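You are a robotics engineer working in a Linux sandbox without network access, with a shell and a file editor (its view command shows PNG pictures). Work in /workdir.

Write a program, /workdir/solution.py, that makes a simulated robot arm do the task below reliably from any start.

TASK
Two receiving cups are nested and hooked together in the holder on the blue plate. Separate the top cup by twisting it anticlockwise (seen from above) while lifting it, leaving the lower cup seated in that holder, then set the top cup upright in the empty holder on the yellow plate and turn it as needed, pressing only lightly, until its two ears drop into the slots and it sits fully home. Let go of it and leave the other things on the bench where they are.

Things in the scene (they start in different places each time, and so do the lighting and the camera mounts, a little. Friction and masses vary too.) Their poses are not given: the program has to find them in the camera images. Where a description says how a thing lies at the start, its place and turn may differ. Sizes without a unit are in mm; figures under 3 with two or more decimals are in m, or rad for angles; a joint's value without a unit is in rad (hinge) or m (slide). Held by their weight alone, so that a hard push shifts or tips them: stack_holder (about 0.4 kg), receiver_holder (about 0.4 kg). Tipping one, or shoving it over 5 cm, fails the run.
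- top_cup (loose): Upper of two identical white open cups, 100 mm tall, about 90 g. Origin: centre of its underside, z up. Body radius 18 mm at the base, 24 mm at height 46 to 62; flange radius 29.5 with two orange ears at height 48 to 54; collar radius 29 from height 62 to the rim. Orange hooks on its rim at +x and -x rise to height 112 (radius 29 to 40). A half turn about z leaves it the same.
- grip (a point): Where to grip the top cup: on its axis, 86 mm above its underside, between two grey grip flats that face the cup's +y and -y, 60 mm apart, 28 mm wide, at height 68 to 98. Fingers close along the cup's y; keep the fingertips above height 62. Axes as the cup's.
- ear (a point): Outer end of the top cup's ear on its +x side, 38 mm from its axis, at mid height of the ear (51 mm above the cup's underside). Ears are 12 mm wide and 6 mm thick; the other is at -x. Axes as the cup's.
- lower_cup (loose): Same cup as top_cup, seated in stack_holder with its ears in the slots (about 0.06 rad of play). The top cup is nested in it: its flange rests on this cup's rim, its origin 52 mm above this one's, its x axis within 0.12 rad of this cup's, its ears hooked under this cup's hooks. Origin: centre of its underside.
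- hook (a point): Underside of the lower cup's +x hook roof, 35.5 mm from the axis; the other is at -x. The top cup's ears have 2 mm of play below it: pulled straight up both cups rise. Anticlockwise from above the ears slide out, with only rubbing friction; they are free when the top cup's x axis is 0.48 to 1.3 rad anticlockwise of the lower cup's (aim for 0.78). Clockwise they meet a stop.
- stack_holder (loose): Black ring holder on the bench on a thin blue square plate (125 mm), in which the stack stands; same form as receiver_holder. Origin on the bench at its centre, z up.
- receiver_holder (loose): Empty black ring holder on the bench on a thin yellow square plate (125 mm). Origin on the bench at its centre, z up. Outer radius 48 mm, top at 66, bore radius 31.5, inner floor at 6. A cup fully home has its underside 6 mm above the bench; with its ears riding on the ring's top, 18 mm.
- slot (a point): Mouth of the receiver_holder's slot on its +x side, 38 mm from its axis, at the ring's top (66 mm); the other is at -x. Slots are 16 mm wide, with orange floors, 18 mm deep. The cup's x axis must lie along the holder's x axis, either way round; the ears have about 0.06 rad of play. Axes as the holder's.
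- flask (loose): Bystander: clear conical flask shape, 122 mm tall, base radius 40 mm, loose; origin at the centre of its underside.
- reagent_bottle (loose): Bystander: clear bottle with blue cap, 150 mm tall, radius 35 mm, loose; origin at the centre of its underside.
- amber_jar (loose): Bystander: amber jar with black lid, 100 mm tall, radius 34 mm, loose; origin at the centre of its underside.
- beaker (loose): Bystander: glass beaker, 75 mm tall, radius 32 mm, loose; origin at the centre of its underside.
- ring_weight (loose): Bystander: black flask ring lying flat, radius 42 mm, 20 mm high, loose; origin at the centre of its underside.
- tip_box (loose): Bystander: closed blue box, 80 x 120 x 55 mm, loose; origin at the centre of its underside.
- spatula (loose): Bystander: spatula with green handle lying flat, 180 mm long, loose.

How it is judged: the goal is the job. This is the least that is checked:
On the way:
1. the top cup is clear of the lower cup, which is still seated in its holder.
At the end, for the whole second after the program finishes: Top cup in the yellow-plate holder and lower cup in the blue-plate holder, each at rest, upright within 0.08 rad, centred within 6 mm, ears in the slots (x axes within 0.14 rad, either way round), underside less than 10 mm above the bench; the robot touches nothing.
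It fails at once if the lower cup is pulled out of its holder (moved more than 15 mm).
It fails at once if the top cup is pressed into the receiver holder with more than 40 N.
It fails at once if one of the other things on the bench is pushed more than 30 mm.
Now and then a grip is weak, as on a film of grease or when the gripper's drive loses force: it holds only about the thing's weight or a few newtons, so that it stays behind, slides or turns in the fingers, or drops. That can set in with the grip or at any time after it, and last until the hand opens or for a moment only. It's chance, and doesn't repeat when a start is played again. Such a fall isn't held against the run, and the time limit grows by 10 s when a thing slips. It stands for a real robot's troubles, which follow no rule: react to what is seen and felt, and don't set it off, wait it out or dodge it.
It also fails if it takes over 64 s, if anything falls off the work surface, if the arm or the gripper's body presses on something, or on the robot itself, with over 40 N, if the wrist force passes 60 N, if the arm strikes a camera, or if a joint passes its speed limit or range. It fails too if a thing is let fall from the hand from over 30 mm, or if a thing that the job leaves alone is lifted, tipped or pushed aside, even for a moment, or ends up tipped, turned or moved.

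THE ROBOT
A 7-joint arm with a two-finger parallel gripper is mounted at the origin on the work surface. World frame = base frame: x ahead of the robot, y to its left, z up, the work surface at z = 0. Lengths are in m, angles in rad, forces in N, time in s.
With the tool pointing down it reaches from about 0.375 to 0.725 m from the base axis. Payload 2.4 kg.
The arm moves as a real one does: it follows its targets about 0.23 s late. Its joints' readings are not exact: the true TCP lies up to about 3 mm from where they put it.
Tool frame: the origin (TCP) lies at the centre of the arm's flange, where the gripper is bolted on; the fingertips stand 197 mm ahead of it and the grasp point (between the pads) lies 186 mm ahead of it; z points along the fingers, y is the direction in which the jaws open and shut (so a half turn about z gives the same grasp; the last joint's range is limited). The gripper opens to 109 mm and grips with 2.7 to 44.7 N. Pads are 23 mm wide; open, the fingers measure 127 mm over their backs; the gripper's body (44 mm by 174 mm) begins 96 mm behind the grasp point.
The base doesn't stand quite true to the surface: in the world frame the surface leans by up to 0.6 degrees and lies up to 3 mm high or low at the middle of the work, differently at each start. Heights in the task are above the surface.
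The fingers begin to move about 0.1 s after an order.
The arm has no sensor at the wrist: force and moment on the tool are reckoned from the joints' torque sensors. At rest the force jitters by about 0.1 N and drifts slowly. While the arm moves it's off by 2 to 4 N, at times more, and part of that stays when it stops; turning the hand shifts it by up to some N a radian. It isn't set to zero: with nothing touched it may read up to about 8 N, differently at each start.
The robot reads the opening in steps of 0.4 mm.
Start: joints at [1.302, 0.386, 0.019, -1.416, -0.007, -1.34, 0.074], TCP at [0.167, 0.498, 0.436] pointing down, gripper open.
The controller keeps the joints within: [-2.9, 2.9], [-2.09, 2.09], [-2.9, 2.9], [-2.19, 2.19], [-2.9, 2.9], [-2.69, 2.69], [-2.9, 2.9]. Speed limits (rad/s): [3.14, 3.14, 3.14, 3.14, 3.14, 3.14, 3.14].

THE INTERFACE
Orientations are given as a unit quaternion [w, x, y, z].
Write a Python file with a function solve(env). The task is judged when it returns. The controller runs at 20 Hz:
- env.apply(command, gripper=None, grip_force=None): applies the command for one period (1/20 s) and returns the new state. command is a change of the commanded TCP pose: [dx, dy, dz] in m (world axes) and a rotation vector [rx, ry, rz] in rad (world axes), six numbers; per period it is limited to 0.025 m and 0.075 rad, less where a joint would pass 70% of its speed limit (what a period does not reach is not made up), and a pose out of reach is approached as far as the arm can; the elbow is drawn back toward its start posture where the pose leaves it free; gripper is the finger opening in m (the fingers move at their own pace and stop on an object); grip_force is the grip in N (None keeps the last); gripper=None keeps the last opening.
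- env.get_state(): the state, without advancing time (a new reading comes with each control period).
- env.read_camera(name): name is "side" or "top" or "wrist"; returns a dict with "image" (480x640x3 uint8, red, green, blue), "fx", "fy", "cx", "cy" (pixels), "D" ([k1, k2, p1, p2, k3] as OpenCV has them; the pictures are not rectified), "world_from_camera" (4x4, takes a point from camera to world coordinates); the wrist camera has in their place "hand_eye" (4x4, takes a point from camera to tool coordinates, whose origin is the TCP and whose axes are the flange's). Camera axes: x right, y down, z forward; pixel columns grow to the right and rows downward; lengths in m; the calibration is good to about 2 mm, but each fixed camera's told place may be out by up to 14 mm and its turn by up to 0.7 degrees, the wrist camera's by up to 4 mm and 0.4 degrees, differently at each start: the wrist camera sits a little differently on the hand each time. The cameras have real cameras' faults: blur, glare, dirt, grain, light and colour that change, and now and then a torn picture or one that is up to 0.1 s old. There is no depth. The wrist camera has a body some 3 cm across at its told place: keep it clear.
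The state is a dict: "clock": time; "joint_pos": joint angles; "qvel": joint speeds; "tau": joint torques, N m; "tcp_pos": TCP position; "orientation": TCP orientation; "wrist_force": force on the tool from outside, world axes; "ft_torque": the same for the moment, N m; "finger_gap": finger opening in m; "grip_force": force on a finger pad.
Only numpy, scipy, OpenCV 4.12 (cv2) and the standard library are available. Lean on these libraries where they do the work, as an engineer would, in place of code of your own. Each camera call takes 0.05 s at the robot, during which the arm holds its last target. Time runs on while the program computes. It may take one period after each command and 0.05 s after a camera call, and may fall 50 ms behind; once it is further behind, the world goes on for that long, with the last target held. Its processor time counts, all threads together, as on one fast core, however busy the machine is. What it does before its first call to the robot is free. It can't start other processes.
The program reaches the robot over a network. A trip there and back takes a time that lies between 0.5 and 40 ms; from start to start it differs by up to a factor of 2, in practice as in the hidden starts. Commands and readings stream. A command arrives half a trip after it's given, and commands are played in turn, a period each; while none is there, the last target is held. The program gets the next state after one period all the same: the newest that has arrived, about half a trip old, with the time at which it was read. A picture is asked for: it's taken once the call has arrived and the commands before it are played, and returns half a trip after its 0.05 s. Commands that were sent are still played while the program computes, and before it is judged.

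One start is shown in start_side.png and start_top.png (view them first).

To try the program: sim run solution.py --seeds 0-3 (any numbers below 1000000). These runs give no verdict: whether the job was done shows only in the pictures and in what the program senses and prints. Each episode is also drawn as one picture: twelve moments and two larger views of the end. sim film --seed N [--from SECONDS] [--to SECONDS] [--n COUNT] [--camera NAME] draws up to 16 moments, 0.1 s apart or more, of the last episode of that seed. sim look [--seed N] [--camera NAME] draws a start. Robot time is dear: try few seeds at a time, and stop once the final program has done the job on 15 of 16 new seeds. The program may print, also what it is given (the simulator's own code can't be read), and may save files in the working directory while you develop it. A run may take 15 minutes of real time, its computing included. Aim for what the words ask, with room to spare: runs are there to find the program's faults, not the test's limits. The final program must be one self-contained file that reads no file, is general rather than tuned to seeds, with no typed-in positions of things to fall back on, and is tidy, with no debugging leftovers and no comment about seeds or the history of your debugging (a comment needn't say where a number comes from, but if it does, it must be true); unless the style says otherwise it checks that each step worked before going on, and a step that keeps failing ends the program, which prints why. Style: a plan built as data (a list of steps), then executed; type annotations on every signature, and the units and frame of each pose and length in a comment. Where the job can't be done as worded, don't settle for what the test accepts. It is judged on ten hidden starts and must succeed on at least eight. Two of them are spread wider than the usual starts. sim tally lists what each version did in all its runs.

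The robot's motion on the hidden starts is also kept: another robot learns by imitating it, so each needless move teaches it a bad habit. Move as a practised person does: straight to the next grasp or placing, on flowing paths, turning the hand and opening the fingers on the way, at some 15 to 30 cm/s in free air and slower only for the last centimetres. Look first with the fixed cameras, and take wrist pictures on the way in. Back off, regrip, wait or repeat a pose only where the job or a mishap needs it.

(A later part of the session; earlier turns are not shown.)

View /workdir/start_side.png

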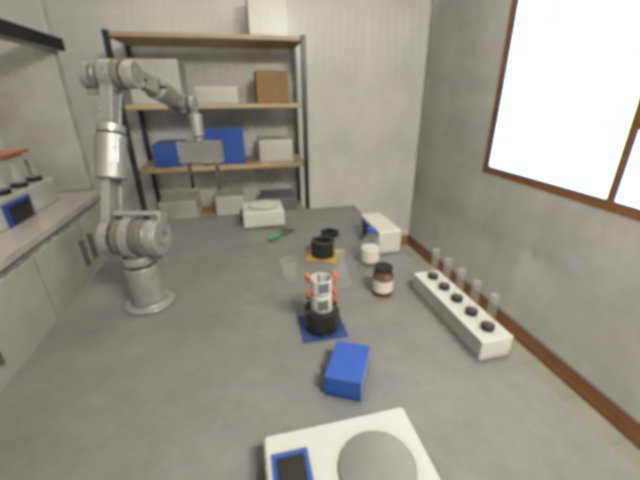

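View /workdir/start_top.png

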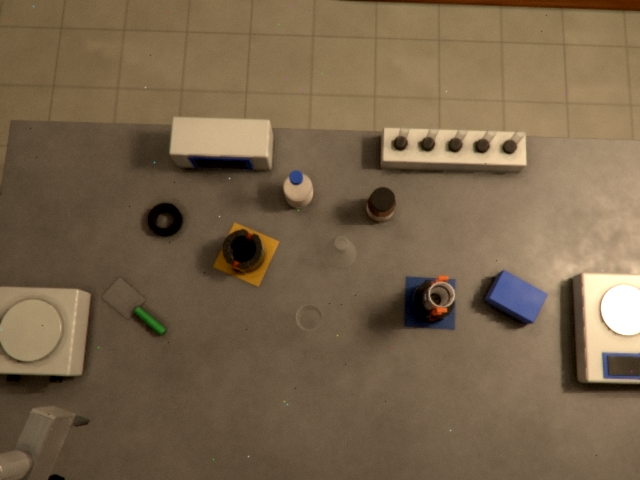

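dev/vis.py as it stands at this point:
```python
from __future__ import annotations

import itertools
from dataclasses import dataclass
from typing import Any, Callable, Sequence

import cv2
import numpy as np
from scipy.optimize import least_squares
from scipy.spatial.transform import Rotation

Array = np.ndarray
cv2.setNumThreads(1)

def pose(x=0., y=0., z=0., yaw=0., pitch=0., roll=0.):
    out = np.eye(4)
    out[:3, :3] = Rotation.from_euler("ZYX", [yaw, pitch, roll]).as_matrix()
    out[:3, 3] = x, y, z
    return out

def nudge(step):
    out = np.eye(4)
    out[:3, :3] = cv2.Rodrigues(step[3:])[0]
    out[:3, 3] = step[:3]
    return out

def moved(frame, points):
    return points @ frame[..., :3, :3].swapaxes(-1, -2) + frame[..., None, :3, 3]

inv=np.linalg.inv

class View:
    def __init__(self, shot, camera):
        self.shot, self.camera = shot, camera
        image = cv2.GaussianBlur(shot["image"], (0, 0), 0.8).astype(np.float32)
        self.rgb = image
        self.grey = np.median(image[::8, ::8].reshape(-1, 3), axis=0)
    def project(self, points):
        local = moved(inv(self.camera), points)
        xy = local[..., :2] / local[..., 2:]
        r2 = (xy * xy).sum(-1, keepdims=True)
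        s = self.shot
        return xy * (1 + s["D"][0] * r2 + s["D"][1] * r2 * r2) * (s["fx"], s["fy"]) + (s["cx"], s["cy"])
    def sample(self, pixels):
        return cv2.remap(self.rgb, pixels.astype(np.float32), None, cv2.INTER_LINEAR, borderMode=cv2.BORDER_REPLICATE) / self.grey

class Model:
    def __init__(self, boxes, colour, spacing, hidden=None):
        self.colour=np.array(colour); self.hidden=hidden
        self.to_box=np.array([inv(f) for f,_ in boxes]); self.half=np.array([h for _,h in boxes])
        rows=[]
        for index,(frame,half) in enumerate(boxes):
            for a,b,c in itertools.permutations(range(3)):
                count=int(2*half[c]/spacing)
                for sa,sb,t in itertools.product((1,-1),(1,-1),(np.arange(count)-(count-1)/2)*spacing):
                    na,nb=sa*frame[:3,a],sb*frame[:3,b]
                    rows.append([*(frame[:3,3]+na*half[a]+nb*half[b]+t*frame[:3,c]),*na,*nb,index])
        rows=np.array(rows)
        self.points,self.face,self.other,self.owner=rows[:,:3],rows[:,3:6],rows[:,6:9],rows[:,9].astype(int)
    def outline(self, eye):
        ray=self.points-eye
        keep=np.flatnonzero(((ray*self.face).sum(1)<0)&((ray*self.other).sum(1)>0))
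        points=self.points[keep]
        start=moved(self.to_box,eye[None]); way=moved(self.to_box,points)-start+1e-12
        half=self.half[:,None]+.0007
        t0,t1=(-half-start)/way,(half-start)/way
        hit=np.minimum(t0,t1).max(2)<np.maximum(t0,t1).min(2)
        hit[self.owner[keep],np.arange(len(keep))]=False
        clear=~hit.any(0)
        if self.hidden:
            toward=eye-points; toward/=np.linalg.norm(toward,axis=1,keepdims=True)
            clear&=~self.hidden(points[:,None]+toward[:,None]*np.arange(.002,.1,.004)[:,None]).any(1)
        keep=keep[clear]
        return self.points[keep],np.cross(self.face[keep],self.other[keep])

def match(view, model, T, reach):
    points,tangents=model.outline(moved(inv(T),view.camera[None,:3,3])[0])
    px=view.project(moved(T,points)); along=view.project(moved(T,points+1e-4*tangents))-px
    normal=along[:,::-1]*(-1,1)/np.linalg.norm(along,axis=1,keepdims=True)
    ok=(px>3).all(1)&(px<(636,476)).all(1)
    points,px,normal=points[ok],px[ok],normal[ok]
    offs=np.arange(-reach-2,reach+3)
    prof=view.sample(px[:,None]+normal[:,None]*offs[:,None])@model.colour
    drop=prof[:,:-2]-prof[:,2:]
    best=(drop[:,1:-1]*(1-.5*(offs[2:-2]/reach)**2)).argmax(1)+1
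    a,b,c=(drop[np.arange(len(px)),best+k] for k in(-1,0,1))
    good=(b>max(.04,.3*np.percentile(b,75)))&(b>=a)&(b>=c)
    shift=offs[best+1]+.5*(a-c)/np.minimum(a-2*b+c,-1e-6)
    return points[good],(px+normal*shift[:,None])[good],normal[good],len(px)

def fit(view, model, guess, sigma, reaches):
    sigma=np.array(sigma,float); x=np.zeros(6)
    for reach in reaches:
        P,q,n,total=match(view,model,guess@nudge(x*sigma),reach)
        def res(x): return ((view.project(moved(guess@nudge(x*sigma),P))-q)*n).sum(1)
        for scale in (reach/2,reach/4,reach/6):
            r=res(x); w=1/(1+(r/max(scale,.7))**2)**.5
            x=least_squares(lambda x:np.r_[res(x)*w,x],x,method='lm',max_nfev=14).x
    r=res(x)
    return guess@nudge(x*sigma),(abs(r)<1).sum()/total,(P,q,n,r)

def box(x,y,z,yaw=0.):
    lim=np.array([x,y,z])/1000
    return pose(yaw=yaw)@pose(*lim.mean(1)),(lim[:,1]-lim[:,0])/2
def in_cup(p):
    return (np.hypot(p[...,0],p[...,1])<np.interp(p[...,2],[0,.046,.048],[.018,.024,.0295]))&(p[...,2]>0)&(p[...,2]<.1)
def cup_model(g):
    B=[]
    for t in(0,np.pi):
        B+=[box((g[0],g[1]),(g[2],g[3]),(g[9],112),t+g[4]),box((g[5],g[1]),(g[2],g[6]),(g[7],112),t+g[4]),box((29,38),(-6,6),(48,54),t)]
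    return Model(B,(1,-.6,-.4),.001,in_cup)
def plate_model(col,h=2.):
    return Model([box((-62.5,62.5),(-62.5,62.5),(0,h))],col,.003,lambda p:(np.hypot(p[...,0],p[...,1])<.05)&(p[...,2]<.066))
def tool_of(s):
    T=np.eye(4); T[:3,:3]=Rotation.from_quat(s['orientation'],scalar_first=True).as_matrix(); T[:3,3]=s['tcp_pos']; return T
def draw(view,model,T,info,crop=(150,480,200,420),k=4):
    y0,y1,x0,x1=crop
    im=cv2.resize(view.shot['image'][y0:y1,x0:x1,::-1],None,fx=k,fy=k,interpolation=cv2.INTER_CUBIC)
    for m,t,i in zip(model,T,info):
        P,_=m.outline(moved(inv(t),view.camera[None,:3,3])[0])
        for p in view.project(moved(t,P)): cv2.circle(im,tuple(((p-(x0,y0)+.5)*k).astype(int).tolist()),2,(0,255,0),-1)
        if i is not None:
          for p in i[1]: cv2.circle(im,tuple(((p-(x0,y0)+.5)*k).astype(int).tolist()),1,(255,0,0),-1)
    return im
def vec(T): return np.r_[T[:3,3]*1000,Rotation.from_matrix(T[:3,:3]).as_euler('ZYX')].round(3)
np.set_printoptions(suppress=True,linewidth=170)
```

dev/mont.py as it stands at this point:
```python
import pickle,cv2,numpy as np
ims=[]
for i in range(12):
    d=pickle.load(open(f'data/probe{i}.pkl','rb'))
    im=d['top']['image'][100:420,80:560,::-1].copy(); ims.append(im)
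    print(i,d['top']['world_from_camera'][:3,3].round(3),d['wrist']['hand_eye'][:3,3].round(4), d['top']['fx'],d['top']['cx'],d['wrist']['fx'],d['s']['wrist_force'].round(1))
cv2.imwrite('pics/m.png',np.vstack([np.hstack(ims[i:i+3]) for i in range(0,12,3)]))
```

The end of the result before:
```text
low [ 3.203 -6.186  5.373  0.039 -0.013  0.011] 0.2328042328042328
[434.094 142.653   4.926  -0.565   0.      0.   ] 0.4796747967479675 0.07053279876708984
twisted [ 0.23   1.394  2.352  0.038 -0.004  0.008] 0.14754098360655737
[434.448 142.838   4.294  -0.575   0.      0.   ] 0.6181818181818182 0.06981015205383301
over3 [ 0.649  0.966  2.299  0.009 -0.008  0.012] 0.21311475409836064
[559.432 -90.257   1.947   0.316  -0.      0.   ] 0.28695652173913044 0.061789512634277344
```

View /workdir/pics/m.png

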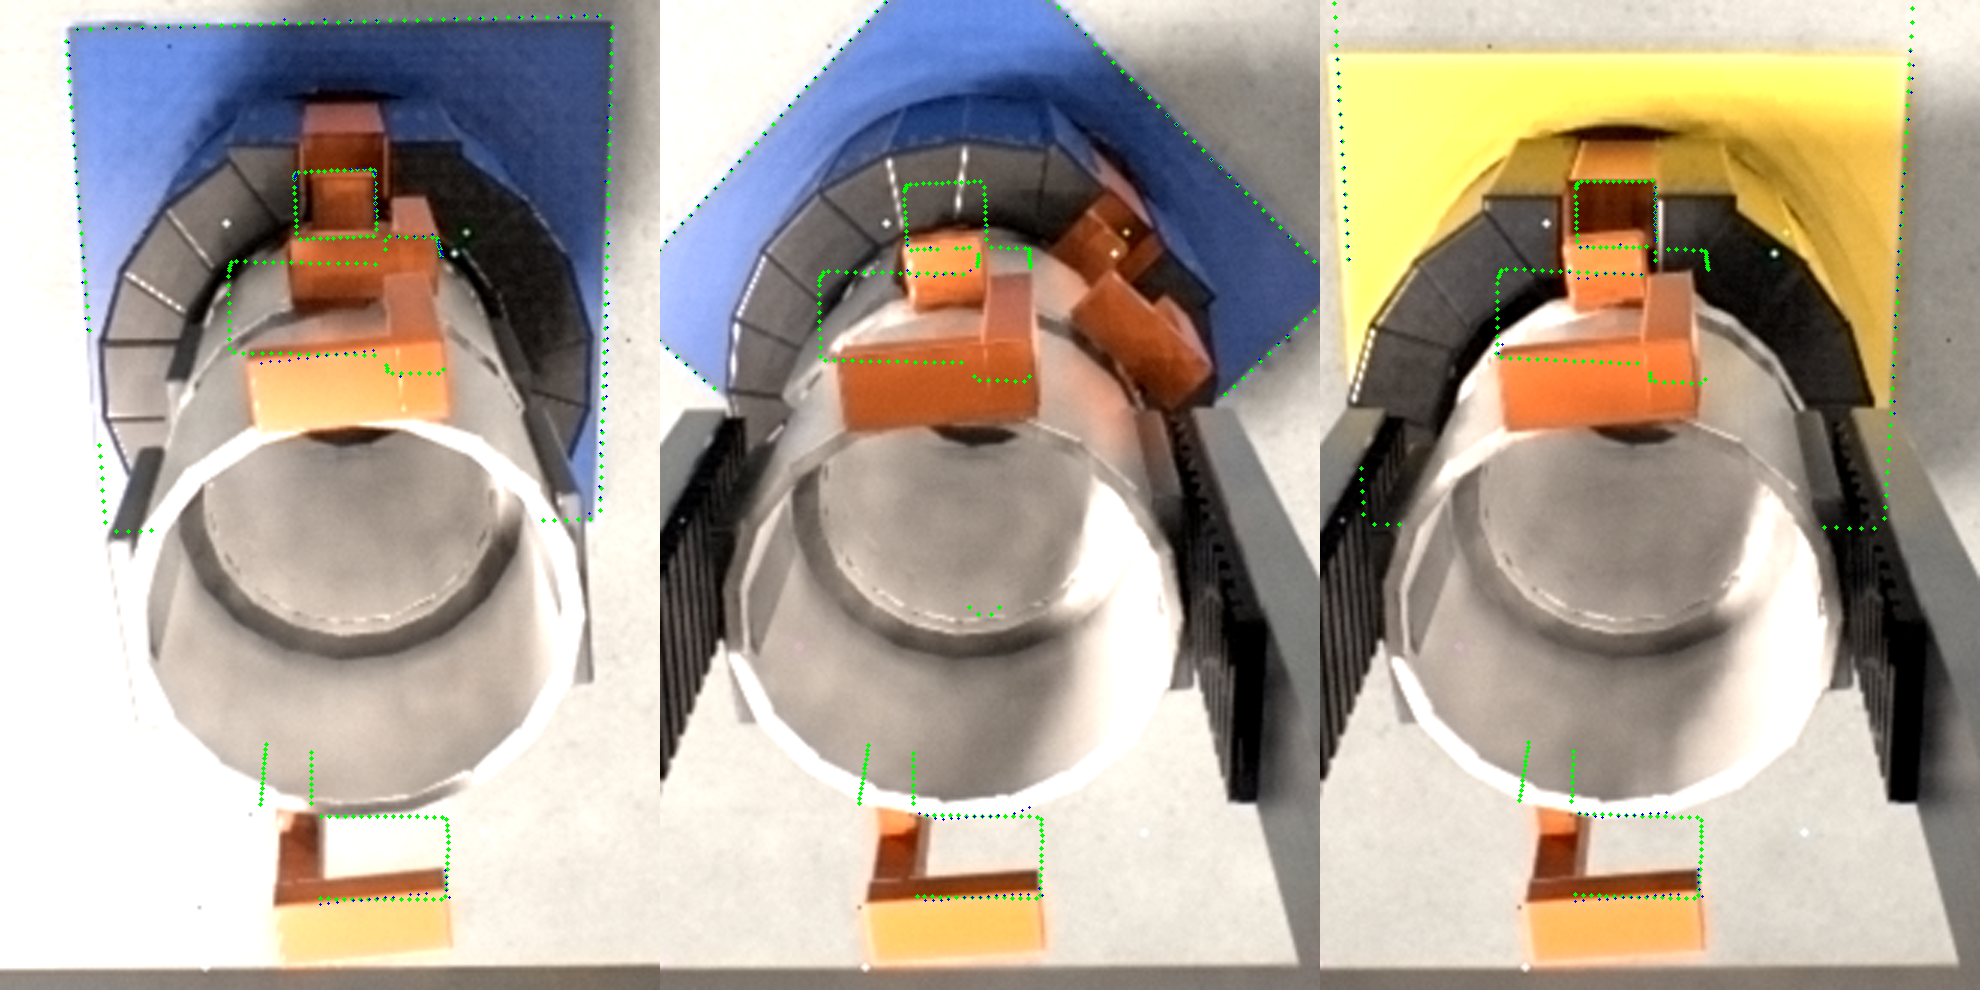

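```bash
cd /workdir; cat >> dev/vis.py <<'E'
def search(view,model,guesses,offsets,depth):
    best=(-9,None)
    for T in guesses:
        eye=moved(inv(T),view.camera[None,:3,3])[0]
        P,t=model.outline(eye); k=max(1,len(P)//50); P,t=P[::k],t[::k]
        out=np.cross(P-eye,t); out*=depth/np.linalg.norm(out,axis=1,keepdims=True)
        W=moved(T,np.vstack([P-out,P+out]))
        v=view.sample(view.project(W[None]+offsets[:,None]))@model.colour
        s=np.tanh((v[:,:len(P)]-v[:,len(P):])/.4).mean(1); i=s.argmax()
        if s[i]>best[0]: best=(s[i],pose(*offsets[i])@T)
    return best[1],best[0]
def grid(r,step,zs=(0,)):
    a=np.arange(-r,r+1e-9,step); return np.array(list(itertools.product(a,a,zs)))
E
cat > dev/t.py <<'E'
import sys,pickle,time; sys.path.insert(0,'dev')
from vis import *
d=pickle.load(open('data/ex0.pkl','rb'))
V={t:(View(c,tool_of(b)@c['hand_eye']),tool_of(b)) for t,c,a,b in d['pics']}
g=np.array([31,40,-13,10,.06,29,-7,96,0,108.])
ks=('hi','mid','low','twisted','up','over','over2'); C={}
cm=cup_model(g)
for k in ks:
    v,T=V[k]; G=T@pose(0,0,.186+.086,0,0,np.pi) if k not in('hi','mid') else pose(*d['st'][:2],.06,d['st'][2])
    C[k],s=search(v,cm,[G],grid(.016,.002),.0025)
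    C[k],q,i=fit(v,cm,C[k],[.005,.005,.005,.01,.01,.04],(8,4,3)); print(k,vec(inv(G)@C[k]),s,q)
ims=[]
for k in('low','twisted','over2'):
    v,T=V[k]
    pm=plate_model((-1,0,1) if k!='over2' else (.5,.5,-1)); p=d['st'] if k!='over2' else d['rc']
    G,s=search(v,pm,[pose(p[0],p[1],0,p[2])],grid(.032,.004),.004)
    t=time.time();Pl,q,j=fit(v,pm,G,[.01,.01,.01,.002,.002,.1],(8,3)); print(vec(Pl),s,q,time.time()-t)
    ims.append(draw(v,[cm,pm],[C[k],Pl],[match(v,cm,C[k],3),j],k=3))
cv2.imwrite('pics/m.png',np.hstack(ims))
E
python3 dev/t.py
```

View /workdir/pics/m.png

```text
hi [-7.562 -7.972  2.537  0.01  -0.002  0.   ] 0.5100693013512646 0.49693251533742333
mid [-7.681 -8.724  2.589  0.011  0.006 -0.006] 0.49455529842420337 0.4913294797687861
low [-10.253  -8.339   2.577   0.01    0.008   0.002] 0.44099743522712026 0.32978723404255317
twisted [-9.631  1.676  3.458 -0.     0.008  0.016] 0.6250471666732877 0.3850267379679144
up [-9.609  3.066  3.587 -0.004  0.009  0.038] 0.656017014589598 0.3172043010752688
over [-9.748  2.689  3.377 -0.007  0.01   0.035] 0.681123443155317 0.35789473684210527
over2 [-11.648   2.879   2.568   0.006   0.023   0.037] 0.6804687484812116 0.4074074074074074
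[433.425 143.049   6.939  -0.579  -0.     -0.   ] 0.5228395218015762 0.5284552845528455 0.06072640419006348
[434.349 142.953   3.609  -0.575   0.      0.   ] 0.6380056441142933 0.6545454545454545 0.06157875061035156
[548.391 -93.42    0.962   0.322   0.      0.   ] 0.626562438731677 0.704 0.0640101432800293
```

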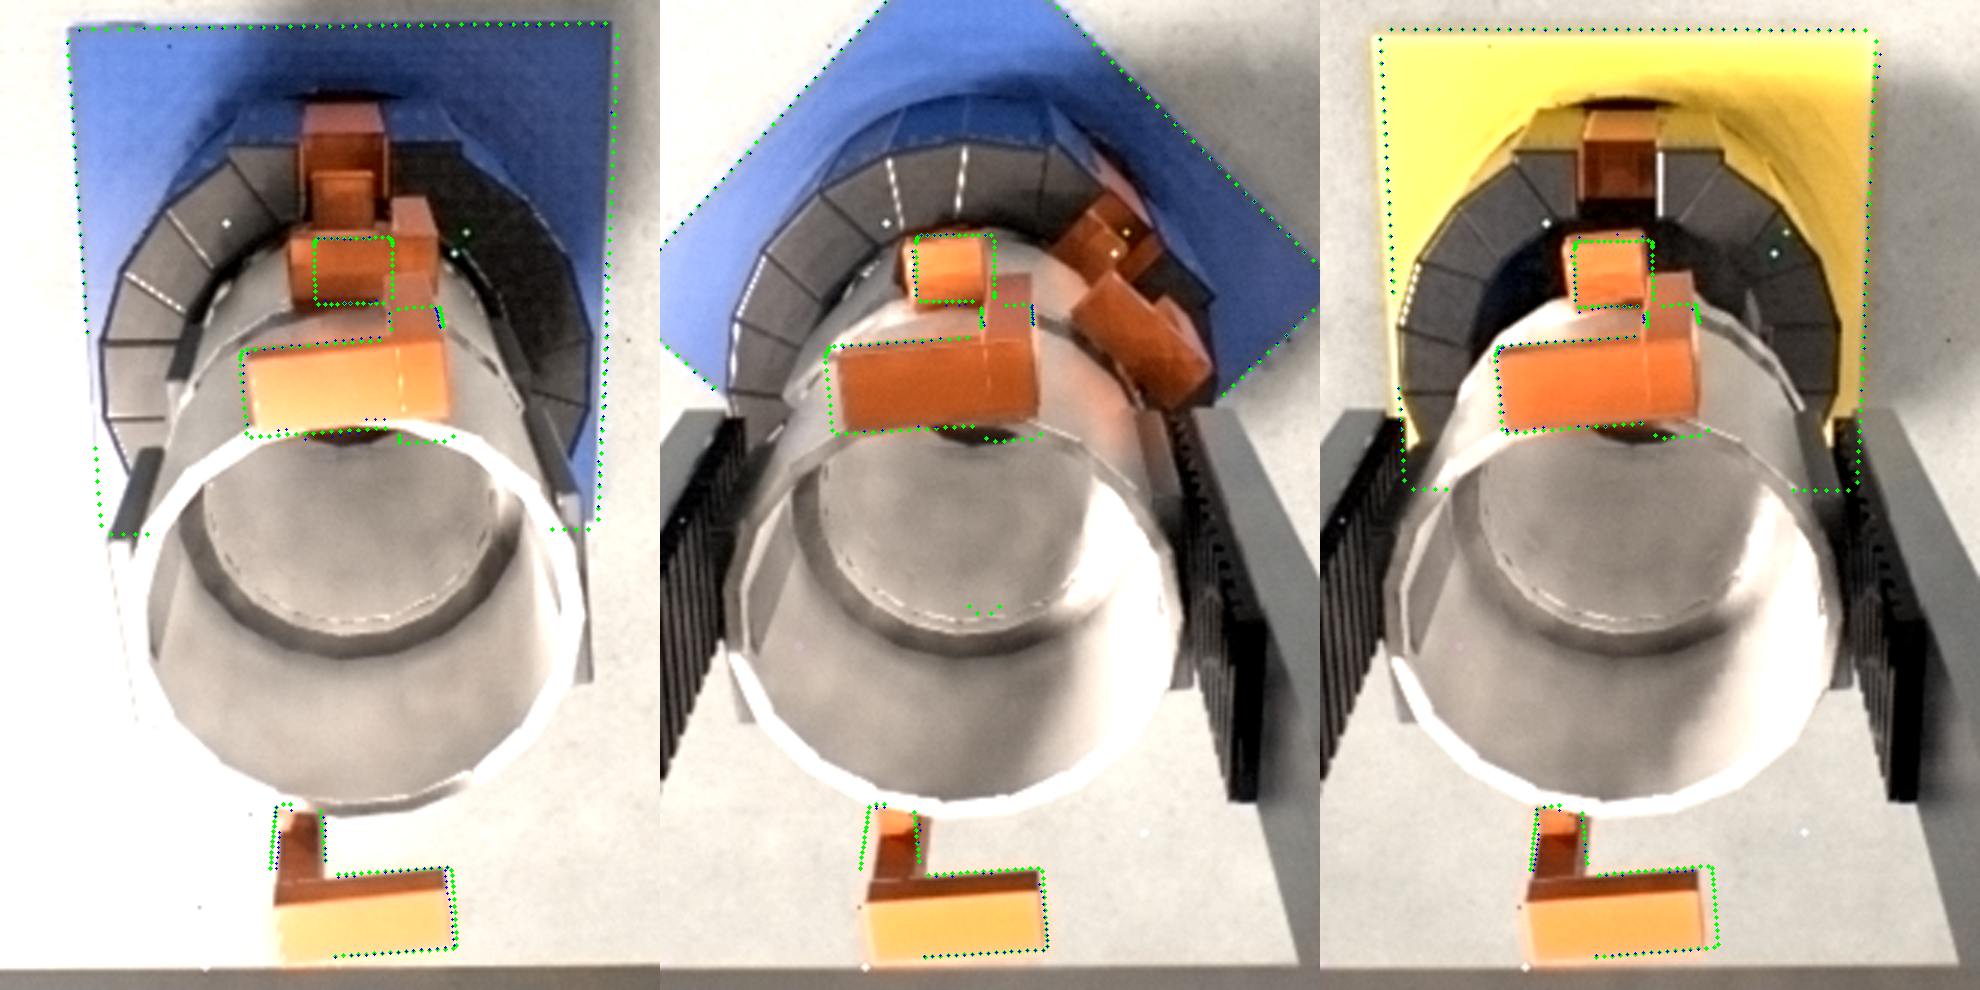

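```bash
cd /workdir; cat > dev/t.py <<'E'
import sys,pickle,time; sys.path.insert(0,'dev')
from vis import *
d=pickle.load(open('data/ex0.pkl','rb'))
P={t:c['image'] for t,c,a,b in d['pics']}
def pr(im,ys,xs,ax):
    a=cv2.cvtColor(im,cv2.COLOR_RGB2YCrCb)[ys,xs].astype(float).mean(ax); print(a.T.round().astype(int))
im=P['over2']
pr(im,slice(180,184),slice(212,226),0); pr(im,slice(180,184),slice(378,392),0); pr(im,slice(154,168),slice(280,290),1)
im=P['twisted']
pr(im,slice(276,280),slice(254,268),0); pr(im,slice(276,280),slice(320,334),0)
Y=cv2.cvtColor(im,cv2.COLOR_RGB2YCrCb)[200:310,240:350]
cv2.imwrite('pics/m.png',cv2.resize(np.hstack([Y[...,0],cv2.normalize(Y[...,1],None,0,255,cv2.NORM_MINMAX)]),None,fx=7,fy=7,interpolation=0))
E
python3 dev/t.py
```

View /workdir/pics/m.png

```text
[[219 216 212 213 213 211 240 249 247 245 244 243 242 242]
 [134 134 135 136 138 140 139 132 134 135 136 137 137 137]
 [120 118 116 112 106  99  92 102  91  83  78  74  72  70]]
[[217 216 218 218 217 204 158 148 149 149 150 156 157 154]
 [155 156 154 154 152 150 147 142 139 137 134 133 132 132]
 [ 60  63  66  71  77  85  93 101 108 114 118 120 121 123]]
[[220 218 211 208 207 205 203 219 245 244 242 241 240 239]
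 [133 134 134 135 137 139 142 145 135 136 137 138 139 139]
 [121 120 118 116 111 105  97  88  86  80  73  66  62  60]]
[[207 210 210 212 208 179 144 124 121 121 120 118 120 118]
 [137 139 143 147 152 158 164 170 175 178 181 183 184 184]
 [119 118 116 113 109 105 100  96  92  89  87  86  84  84]]
[[106 107 105 102 100 115 146 183 187 186 188 189 189 189]
 [180 178 176 172 168 164 159 154 151 148 148 148 148 149]
 [ 86  88  91  94  97 100 104 107 109 111 112 112 112 111]]
```

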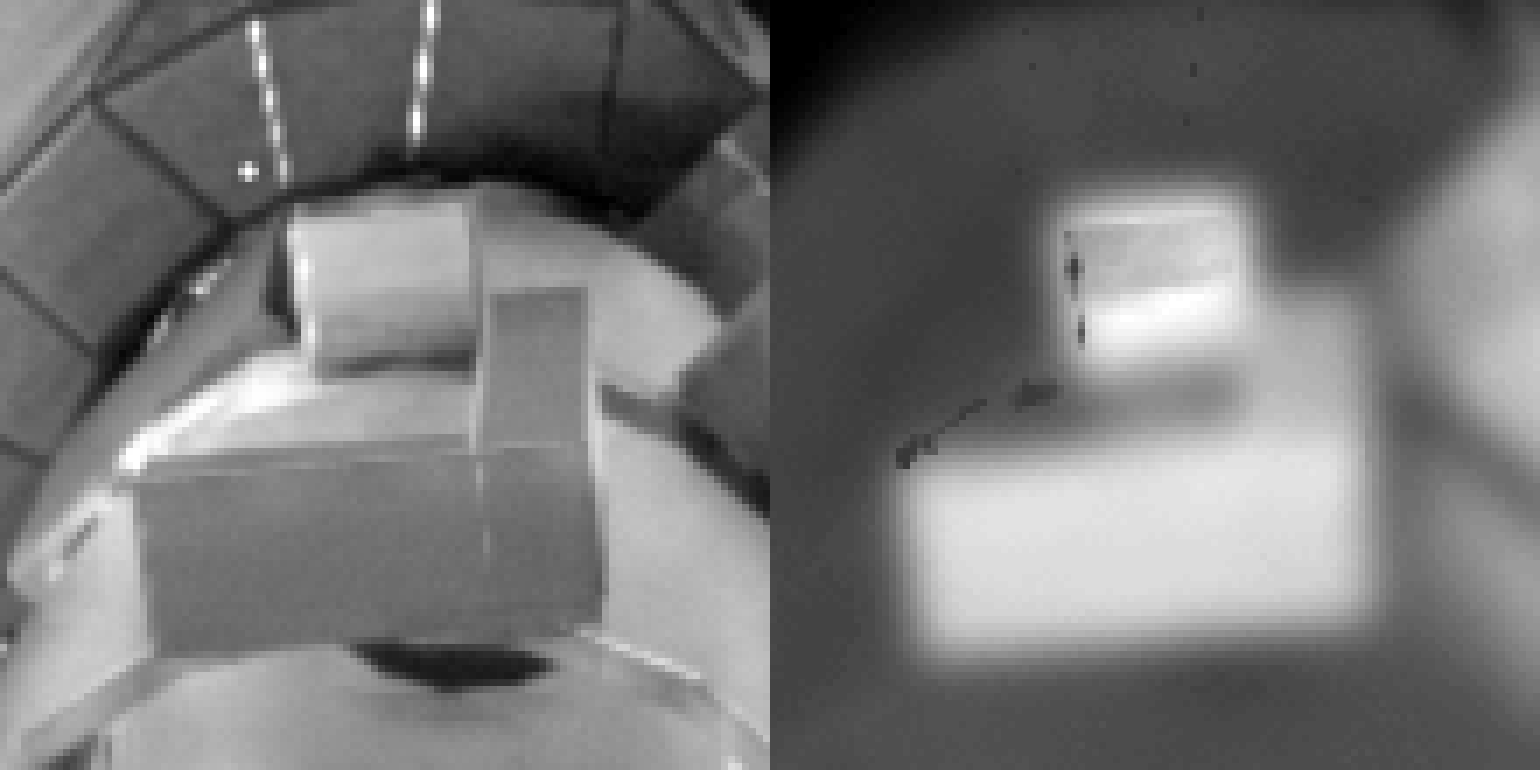

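```bash
cd /workdir; python3 - <<'E'
s=open('dev/vis.py').read()
a=s.index("    offs=np.arange(-reach-2"); b=s.index("    return points[good]")
s=s[:a]+'''    offs=np.arange(-reach-3,reach+4)
    rgb=view.sample(px[:,None]+normal[:,None]*offs[:,None])
    tint,luma=rgb@model.colour,rgb@(.3,.59,.11)
    drop=np.maximum(tint[:,:-4]-tint[:,4:],0)
    edge=drop*(abs(luma[:,1:-3]-luma[:,3:-1])+.08*drop)
    best=(edge[:,1:-1]*(1-.5*(offs[3:-3]/reach)**2)).argmax(1)+1
    rows=np.arange(len(px))
    a,b,c=(edge[rows,best+k] for k in(-1,0,1)); st=drop[rows,best]
    good=(st>max(.05,.25*np.percentile(st,75)))&(b>=a)&(b>=c)
    shift=offs[best+2]+.5*(a-c)/np.minimum(a-2*b+c,-1e-9)
'''+s[b:]
s=s.replace("(0, 0), 0.8","(0, 0), 0.7")
s+='''
def pad_model(gap,g=(11.5,0.,197,)):
    B=[]
    for s in (1,-1):
        B.append(box((-g[0],g[0]),sorted((s*(gap*500+g[1]),s*(gap*500+4))),(150,g[2])))
    return Model(B,(-.3,-.59,-.11),.001,lambda p:(abs(p[...,1])>gap/2+.003)|((p[...,2]<.152)&(abs(p[...,1])>gap/2-.0001)))
'''
open('dev/vis.py','w').write(s)
E
cat > dev/t.py <<'E'
import sys,pickle,time; sys.path.insert(0,'dev')
from vis import *
d=pickle.load(open('data/ex0.pkl','rb'))
V={t:(View(c,tool_of(b)@c['hand_eye']),tool_of(b)) for t,c,a,b in d['pics']}
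g=np.array([31,40,-12,10,.06,29,-6.5,85,0,108.])
ks=('hi','mid','low','twisted','up','over','over2'); C={}
for it in range(5):
  cm=cup_model(g); M=[]
  for k in ks:
    v,T=V[k]; G=T@pose(0,0,.186+.086,0,0,np.pi) if k not in('hi','mid') else pose(*d['st'][:2],.06,d['st'][2])
    if it==0: C[k],s=search(v,cm,[G],grid(.016,.002),.0025)
    C[k],q,i=fit(v,cm,C[k],[.005,.005,.005,.01,.01,.04],(6,3)); M.append((v,C[k],i))
    if it==4: print(k,vec(inv(G)@C[k]),q)
  # per-face residuals in mm
  acc={}
  for v,T,(P,q,n,r) in M:
    for p,rr in zip(P,r):
        j=np.flatnonzero((abs(cm.points-p).sum(1)<1e-9))[0]
        mm=np.linalg.norm(moved(T,p[None])[0]-v.camera[:3,3])/.439
        fr=cm.to_box[cm.owner[j]][:3,:3]; key=(cm.owner[j],tuple((fr@(cm.face[j]+cm.other[j])).round().astype(int).tolist()))
        acc.setdefault(key,[]).append(-rr*mm)
  break
for k in sorted(acc): print(k,len(acc[k]),np.round(np.median(acc[k]),2),np.round(np.std(acc[k]),2))
ims=[]
for k in('hi','twisted','over2'):
    v,T=V[k]
    pm=plate_model((-1,0,1) if k!='over2' else (.5,.5,-1)); p=d['st'] if k!='over2' else d['rc']
    G,s=search(v,pm,[pose(p[0],p[1],0,p[2])],grid(.032,.004),.004)
    t=time.time();Pl,q,j=fit(v,pm,G,[.01,.01,.01,.002,.002,.1],(8,3)); print(vec(Pl),s,q,vec(C[k]))
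    ims.append(draw(v,[cm,pm],[C[k],Pl],[match(v,cm,C[k],3),j],k=3))
cv2.imwrite('pics/m.png',np.hstack(ims))
ims=[]
for i in range(12):
    p=pickle.load(open(f'data/probe{i}.pkl','rb')); v=View(p['wrist'],p['wrist']['hand_eye']); m=pad_model(p['s']['finger_gap'])
    G,s=search(v,m,[np.eye(4)],grid(.006,.001,(-.003,0,.003)),.001)
    T,q,j=fit(v,m,G,[.003,.003,.003,1e-4,1e-4,1e-4],(6,3)); print(vec(T),round(s,2),round(q,2))
    if i<3: ims.append(draw(v,[m],[T],[j],(260,440,80,520),3))
cv2.imwrite('pics/m2.png',np.vstack(ims))
E
python3 dev/t.py
```

View /workdir/pics/m.png

View /workdir/pics/m2.png

```text
(np.int64(0), (-1, 0, 1)) 104 -0.12 0.36
(np.int64(0), (0, 1, 1)) 44 -0.06 0.24
(np.int64(0), (1, 0, -1)) 91 -0.05 0.19
(np.int64(0), (1, 1, 0)) 19 -0.36 0.31
(np.int64(1), (-1, 0, 1)) 13 -1.0 0.45
(np.int64(1), (-1, 1, 0)) 1 -1.27 0.0
(np.int64(1), (0, 1, -1)) 3 0.35 0.04
(np.int64(1), (1, -1, 0)) 99 0.13 0.48
(np.int64(1), (1, 0, -1)) 9 0.69 0.28
(np.int64(1), (1, 1, 0)) 13 -0.11 0.38
(np.int64(2), (-1, 0, 1)) 41 0.21 0.66
(np.int64(2), (0, -1, 1)) 11 -0.9 0.56
(np.int64(2), (0, 1, 1)) 29 0.6 0.72
(np.int64(2), (1, -1, 0)) 4 -0.68 0.35
(np.int64(2), (1, 0, -1)) 57 0.12 0.28
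(np.int64(2), (1, 1, 0)) 22 0.45 0.34
(np.int64(3), (-1, 0, -1)) 91 -0.15 0.16
(np.int64(3), (-1, 1, 0)) 10 -0.63 0.23
(np.int64(3), (0, 1, 1)) 59 -0.37 0.4
(np.int64(3), (1, 0, 1)) 79 -0.1 0.19
(np.int64(4), (-1, -1, 0)) 74 -0.24 0.32
(np.int64(4), (0, 1, -1)) 7 -0.53 0.24
(np.int64(4), (1, 1, 0)) 53 -0.01 0.16
[434.314 144.733   5.225  -0.579   0.      0.   ] 0.5775443496238967 0.9290780141843972 [435.505 141.81   64.066  -0.595  -0.013   0.013]
[434.862 142.687   4.703  -0.575   0.001   0.001] 0.6380211537897015 0.9363636363636364 [435.907 143.911  64.158   0.181   0.006   0.026]
[547.319 -92.516   5.889   0.324  -0.      0.   ] 0.6278711256524518 0.7768595041322314 [552.307 -91.973  89.974   0.331   0.005   0.039]
[-1.711  0.514 -1.863 -0.    -0.     0.   ] 0.84 0.89
[-2.278 -0.238  0.011  0.    -0.    -0.   ] 0.94 0.86
[-1.211 -3.445 -1.092 -0.    -0.     0.   ] 0.96 0.94
[ 1.188 -0.494  2.458 -0.    -0.     0.   ] 0.96 0.85
[ 0.465 -0.652 -1.893 -0.    -0.     0.   ] 0.97 0.91
[ 0.49   0.484 -3.561 -0.    -0.     0.   ] 0.95 0.92
[ 3.037  0.203  1.563  0.     0.    -0.   ] 0.9 0.89
[ 0.054 -1.601 -1.263 -0.    -0.     0.   ] 0.95 0.91
[-0.28  -2.151 -1.048  0.    -0.    -0.   ] 0.98 0.86
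[ 0.679  0.878 -1.621  0.     0.    -0.   ] 0.9 0.91
[-1.744 -3.324  1.125 -0.     0.     0.   ] 0.97 0.86
[-2.752  0.598  1.051  0.    -0.    -0.   ] 0.98 0.85
```

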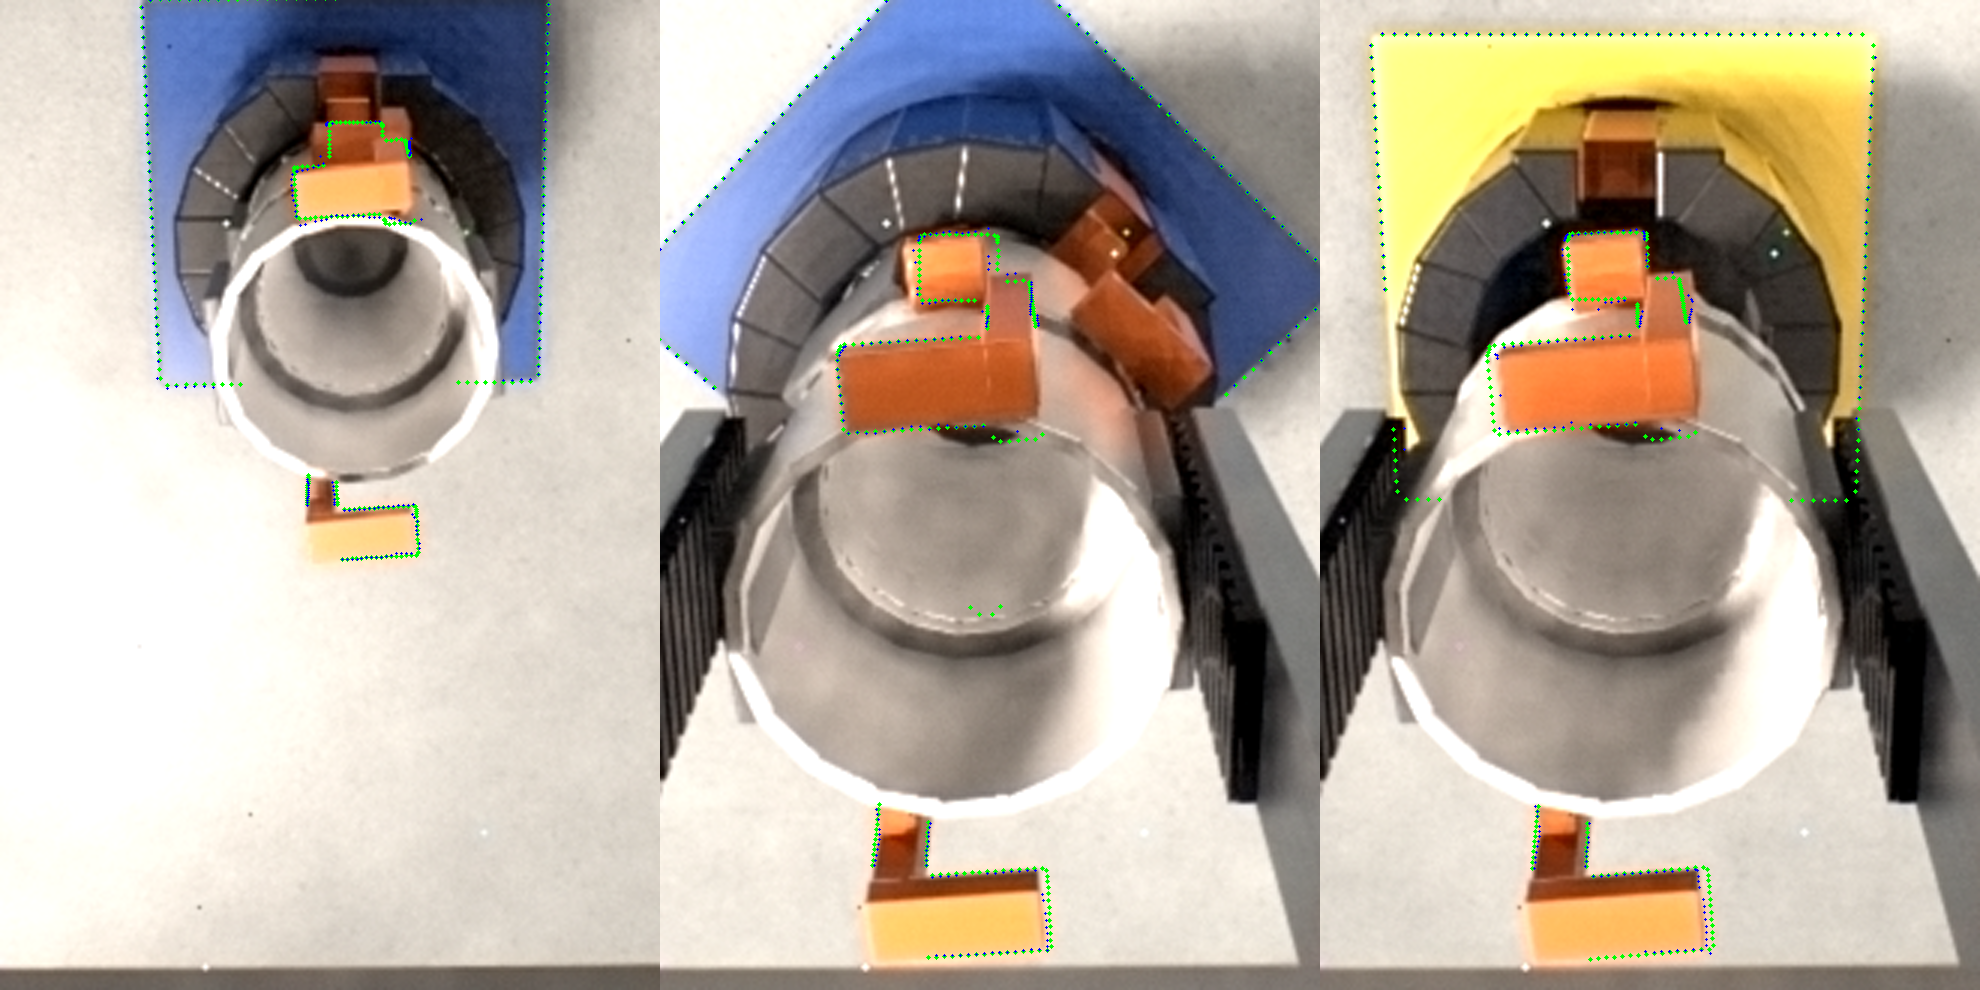

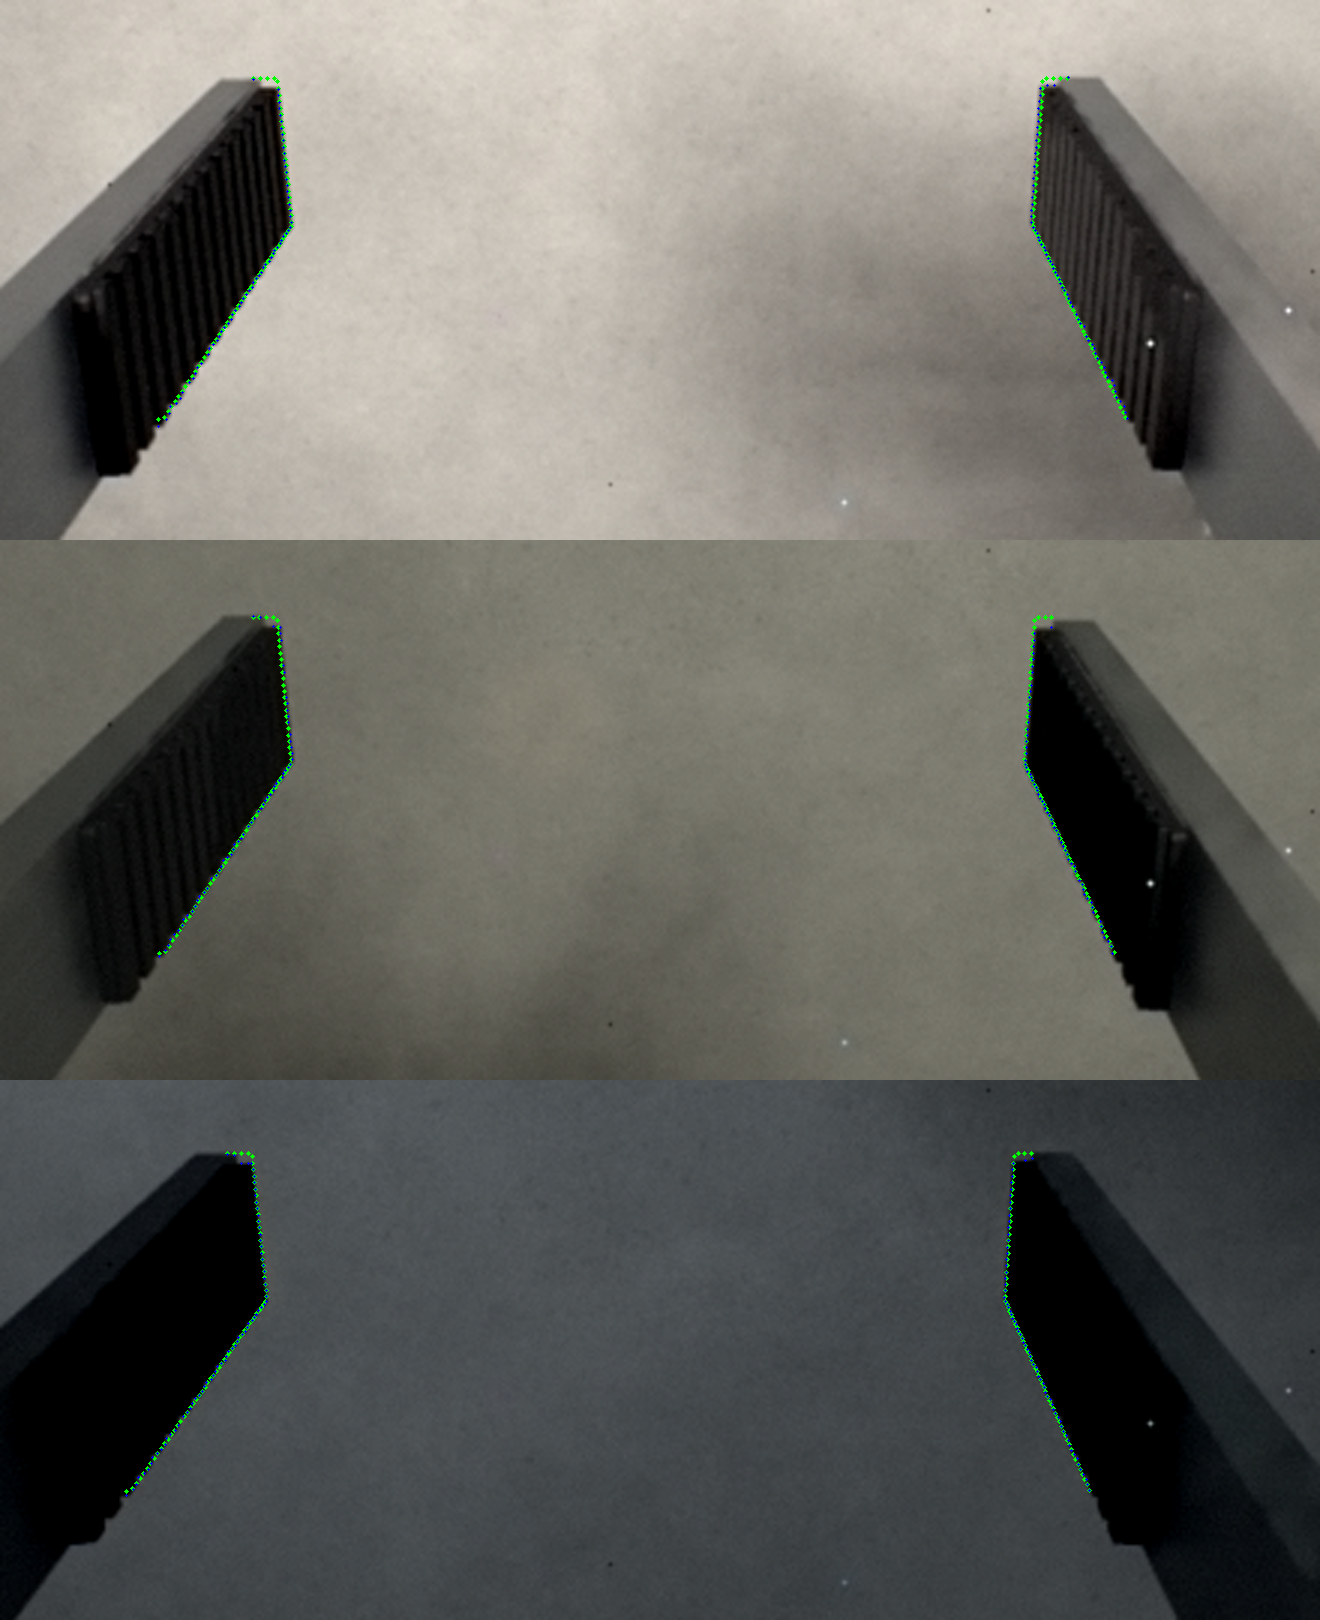

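```bash
cd /workdir; cat > dev/ba.py <<'E'
import sys,pickle,time; sys.path.insert(0,'dev')
from vis import *
def ba(items,g,free,its=4):
  g=np.array(g,float); C=[c for v,c in items]
  for it in range(its):
    cm=cup_model(g); M=[]
    for k,(v,_) in enumerate(items):
        C[k],q,(P,px,n,r)=fit(v,cm,C[k],[.005,.005,.005,.02,.02,.04],(5,3))
        j=np.array([np.flatnonzero(abs(cm.points-p).sum(1)<1e-9)[0] for p in P]); o=cm.owner[j]
        loc=(np.einsum('nij,nj->ni',cm.to_box[o][:,:3,:3],P)+cm.to_box[o][:,:3,3])/cm.half[o]
        M.append((v,o,loc,px,n))
        if it==its-1: print(k,vec(C[k]),round(q,2))
    def boxes(g):
        B=[]
        for t in(0,np.pi): B+=[box((g[0],g[1]),(g[2],g[3]),(g[9],112),t+g[4]),box((g[5],g[1]),(g[2],g[6]),(g[7],112),t+g[4]),box((29,38),(-6,6),(48,54),t)]
        return np.array([b[0] for b in B]),np.array([b[1] for b in B])
    def res(x):
        gg=g.copy(); gg[free]+=x[:len(free)]; F,H=boxes(gg); out=[x[:len(free)]*.5]
        for k,(v,o,loc,px,n) in enumerate(M):
            P=np.einsum('nij,nj->ni',F[o][:,:3,:3],loc*H[o])+F[o][:,:3,3]; e=x[len(free)+6*k:][:6]
            out+=[((v.project(moved(C[k]@nudge(e*[.001,.001,.001,.01,.01,.01]),P))-px)*n).sum(1),e*.1]
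        return np.concatenate(out)
    r=least_squares(res,np.zeros(len(free)+6*len(M)),loss='soft_l1',f_scale=.5,max_nfev=15)
    g[free]+=r.x[:len(free)]; print(g.round(3))
    for k in range(len(M)): C[k]=C[k]@nudge(r.x[len(free)+6*k:][:6]*[.001,.001,.001,.01,.01,.01])
  return g,C
if __name__=='__main__':
  d=pickle.load(open('data/ex0.pkl','rb'))
  V={t:(View(c,tool_of(b)@c['hand_eye']),tool_of(b)) for t,c,a,b in d['pics']}
  g=[31,40,-12,9.5,0,29,-6.5,84,0,108.]; cm=cup_model(g); it=[]
  for k in ('hi','mid','twisted','up','over','over2'):
    v,T=V[k]; G=T@pose(0,0,.186+.086,-.05,0,np.pi) if k not in('hi','mid') else pose(*d['st'][:2],.06,d['st'][2]+.05)
    it.append((v,search(v,cm,[G],grid(.016,.002),.0025)[0]))
  g,C=ba(it,g,[0,2,3,4,5,6,7,9]); cm=cup_model(g)
  cv2.imwrite('pics/m.png',np.hstack([draw(it[k][0],[cm],[C[k]],[match(it[k][0],cm,C[k],3)],k=3) for k in(1,2,5)]))
E
python3 dev/ba.py
```

View /workdir/pics/m.png

```text
[ 31.263  40.    -12.737   8.8    -0.009  30.1    -7.576  82.044   0.    107.977]
[ 31.186  40.    -13.018   8.531  -0.017  30.364  -7.988  82.117   0.    108.128]
[ 31.128  40.    -13.351   8.504  -0.004  32.441  -7.867  82.21    0.    108.233]
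0 [436.793 141.301  64.047  -0.502  -0.028   0.014] 0.59
1 [436.36  142.481  63.968  -0.517  -0.011   0.033] 0.61
2 [436.558 141.834  64.088   0.277   0.004   0.004] 0.85
3 [434.797 141.343 197.73    0.277   0.017   0.009] 0.65
4 [553.691 -94.303 198.842   0.414   0.005   0.003] 0.76
5 [553.297 -96.059  89.175   0.411   0.006   0.002] 0.72
[ 31.016  40.    -13.133   8.657  -0.011  32.17   -7.738  82.019   0.    108.39 ]
```

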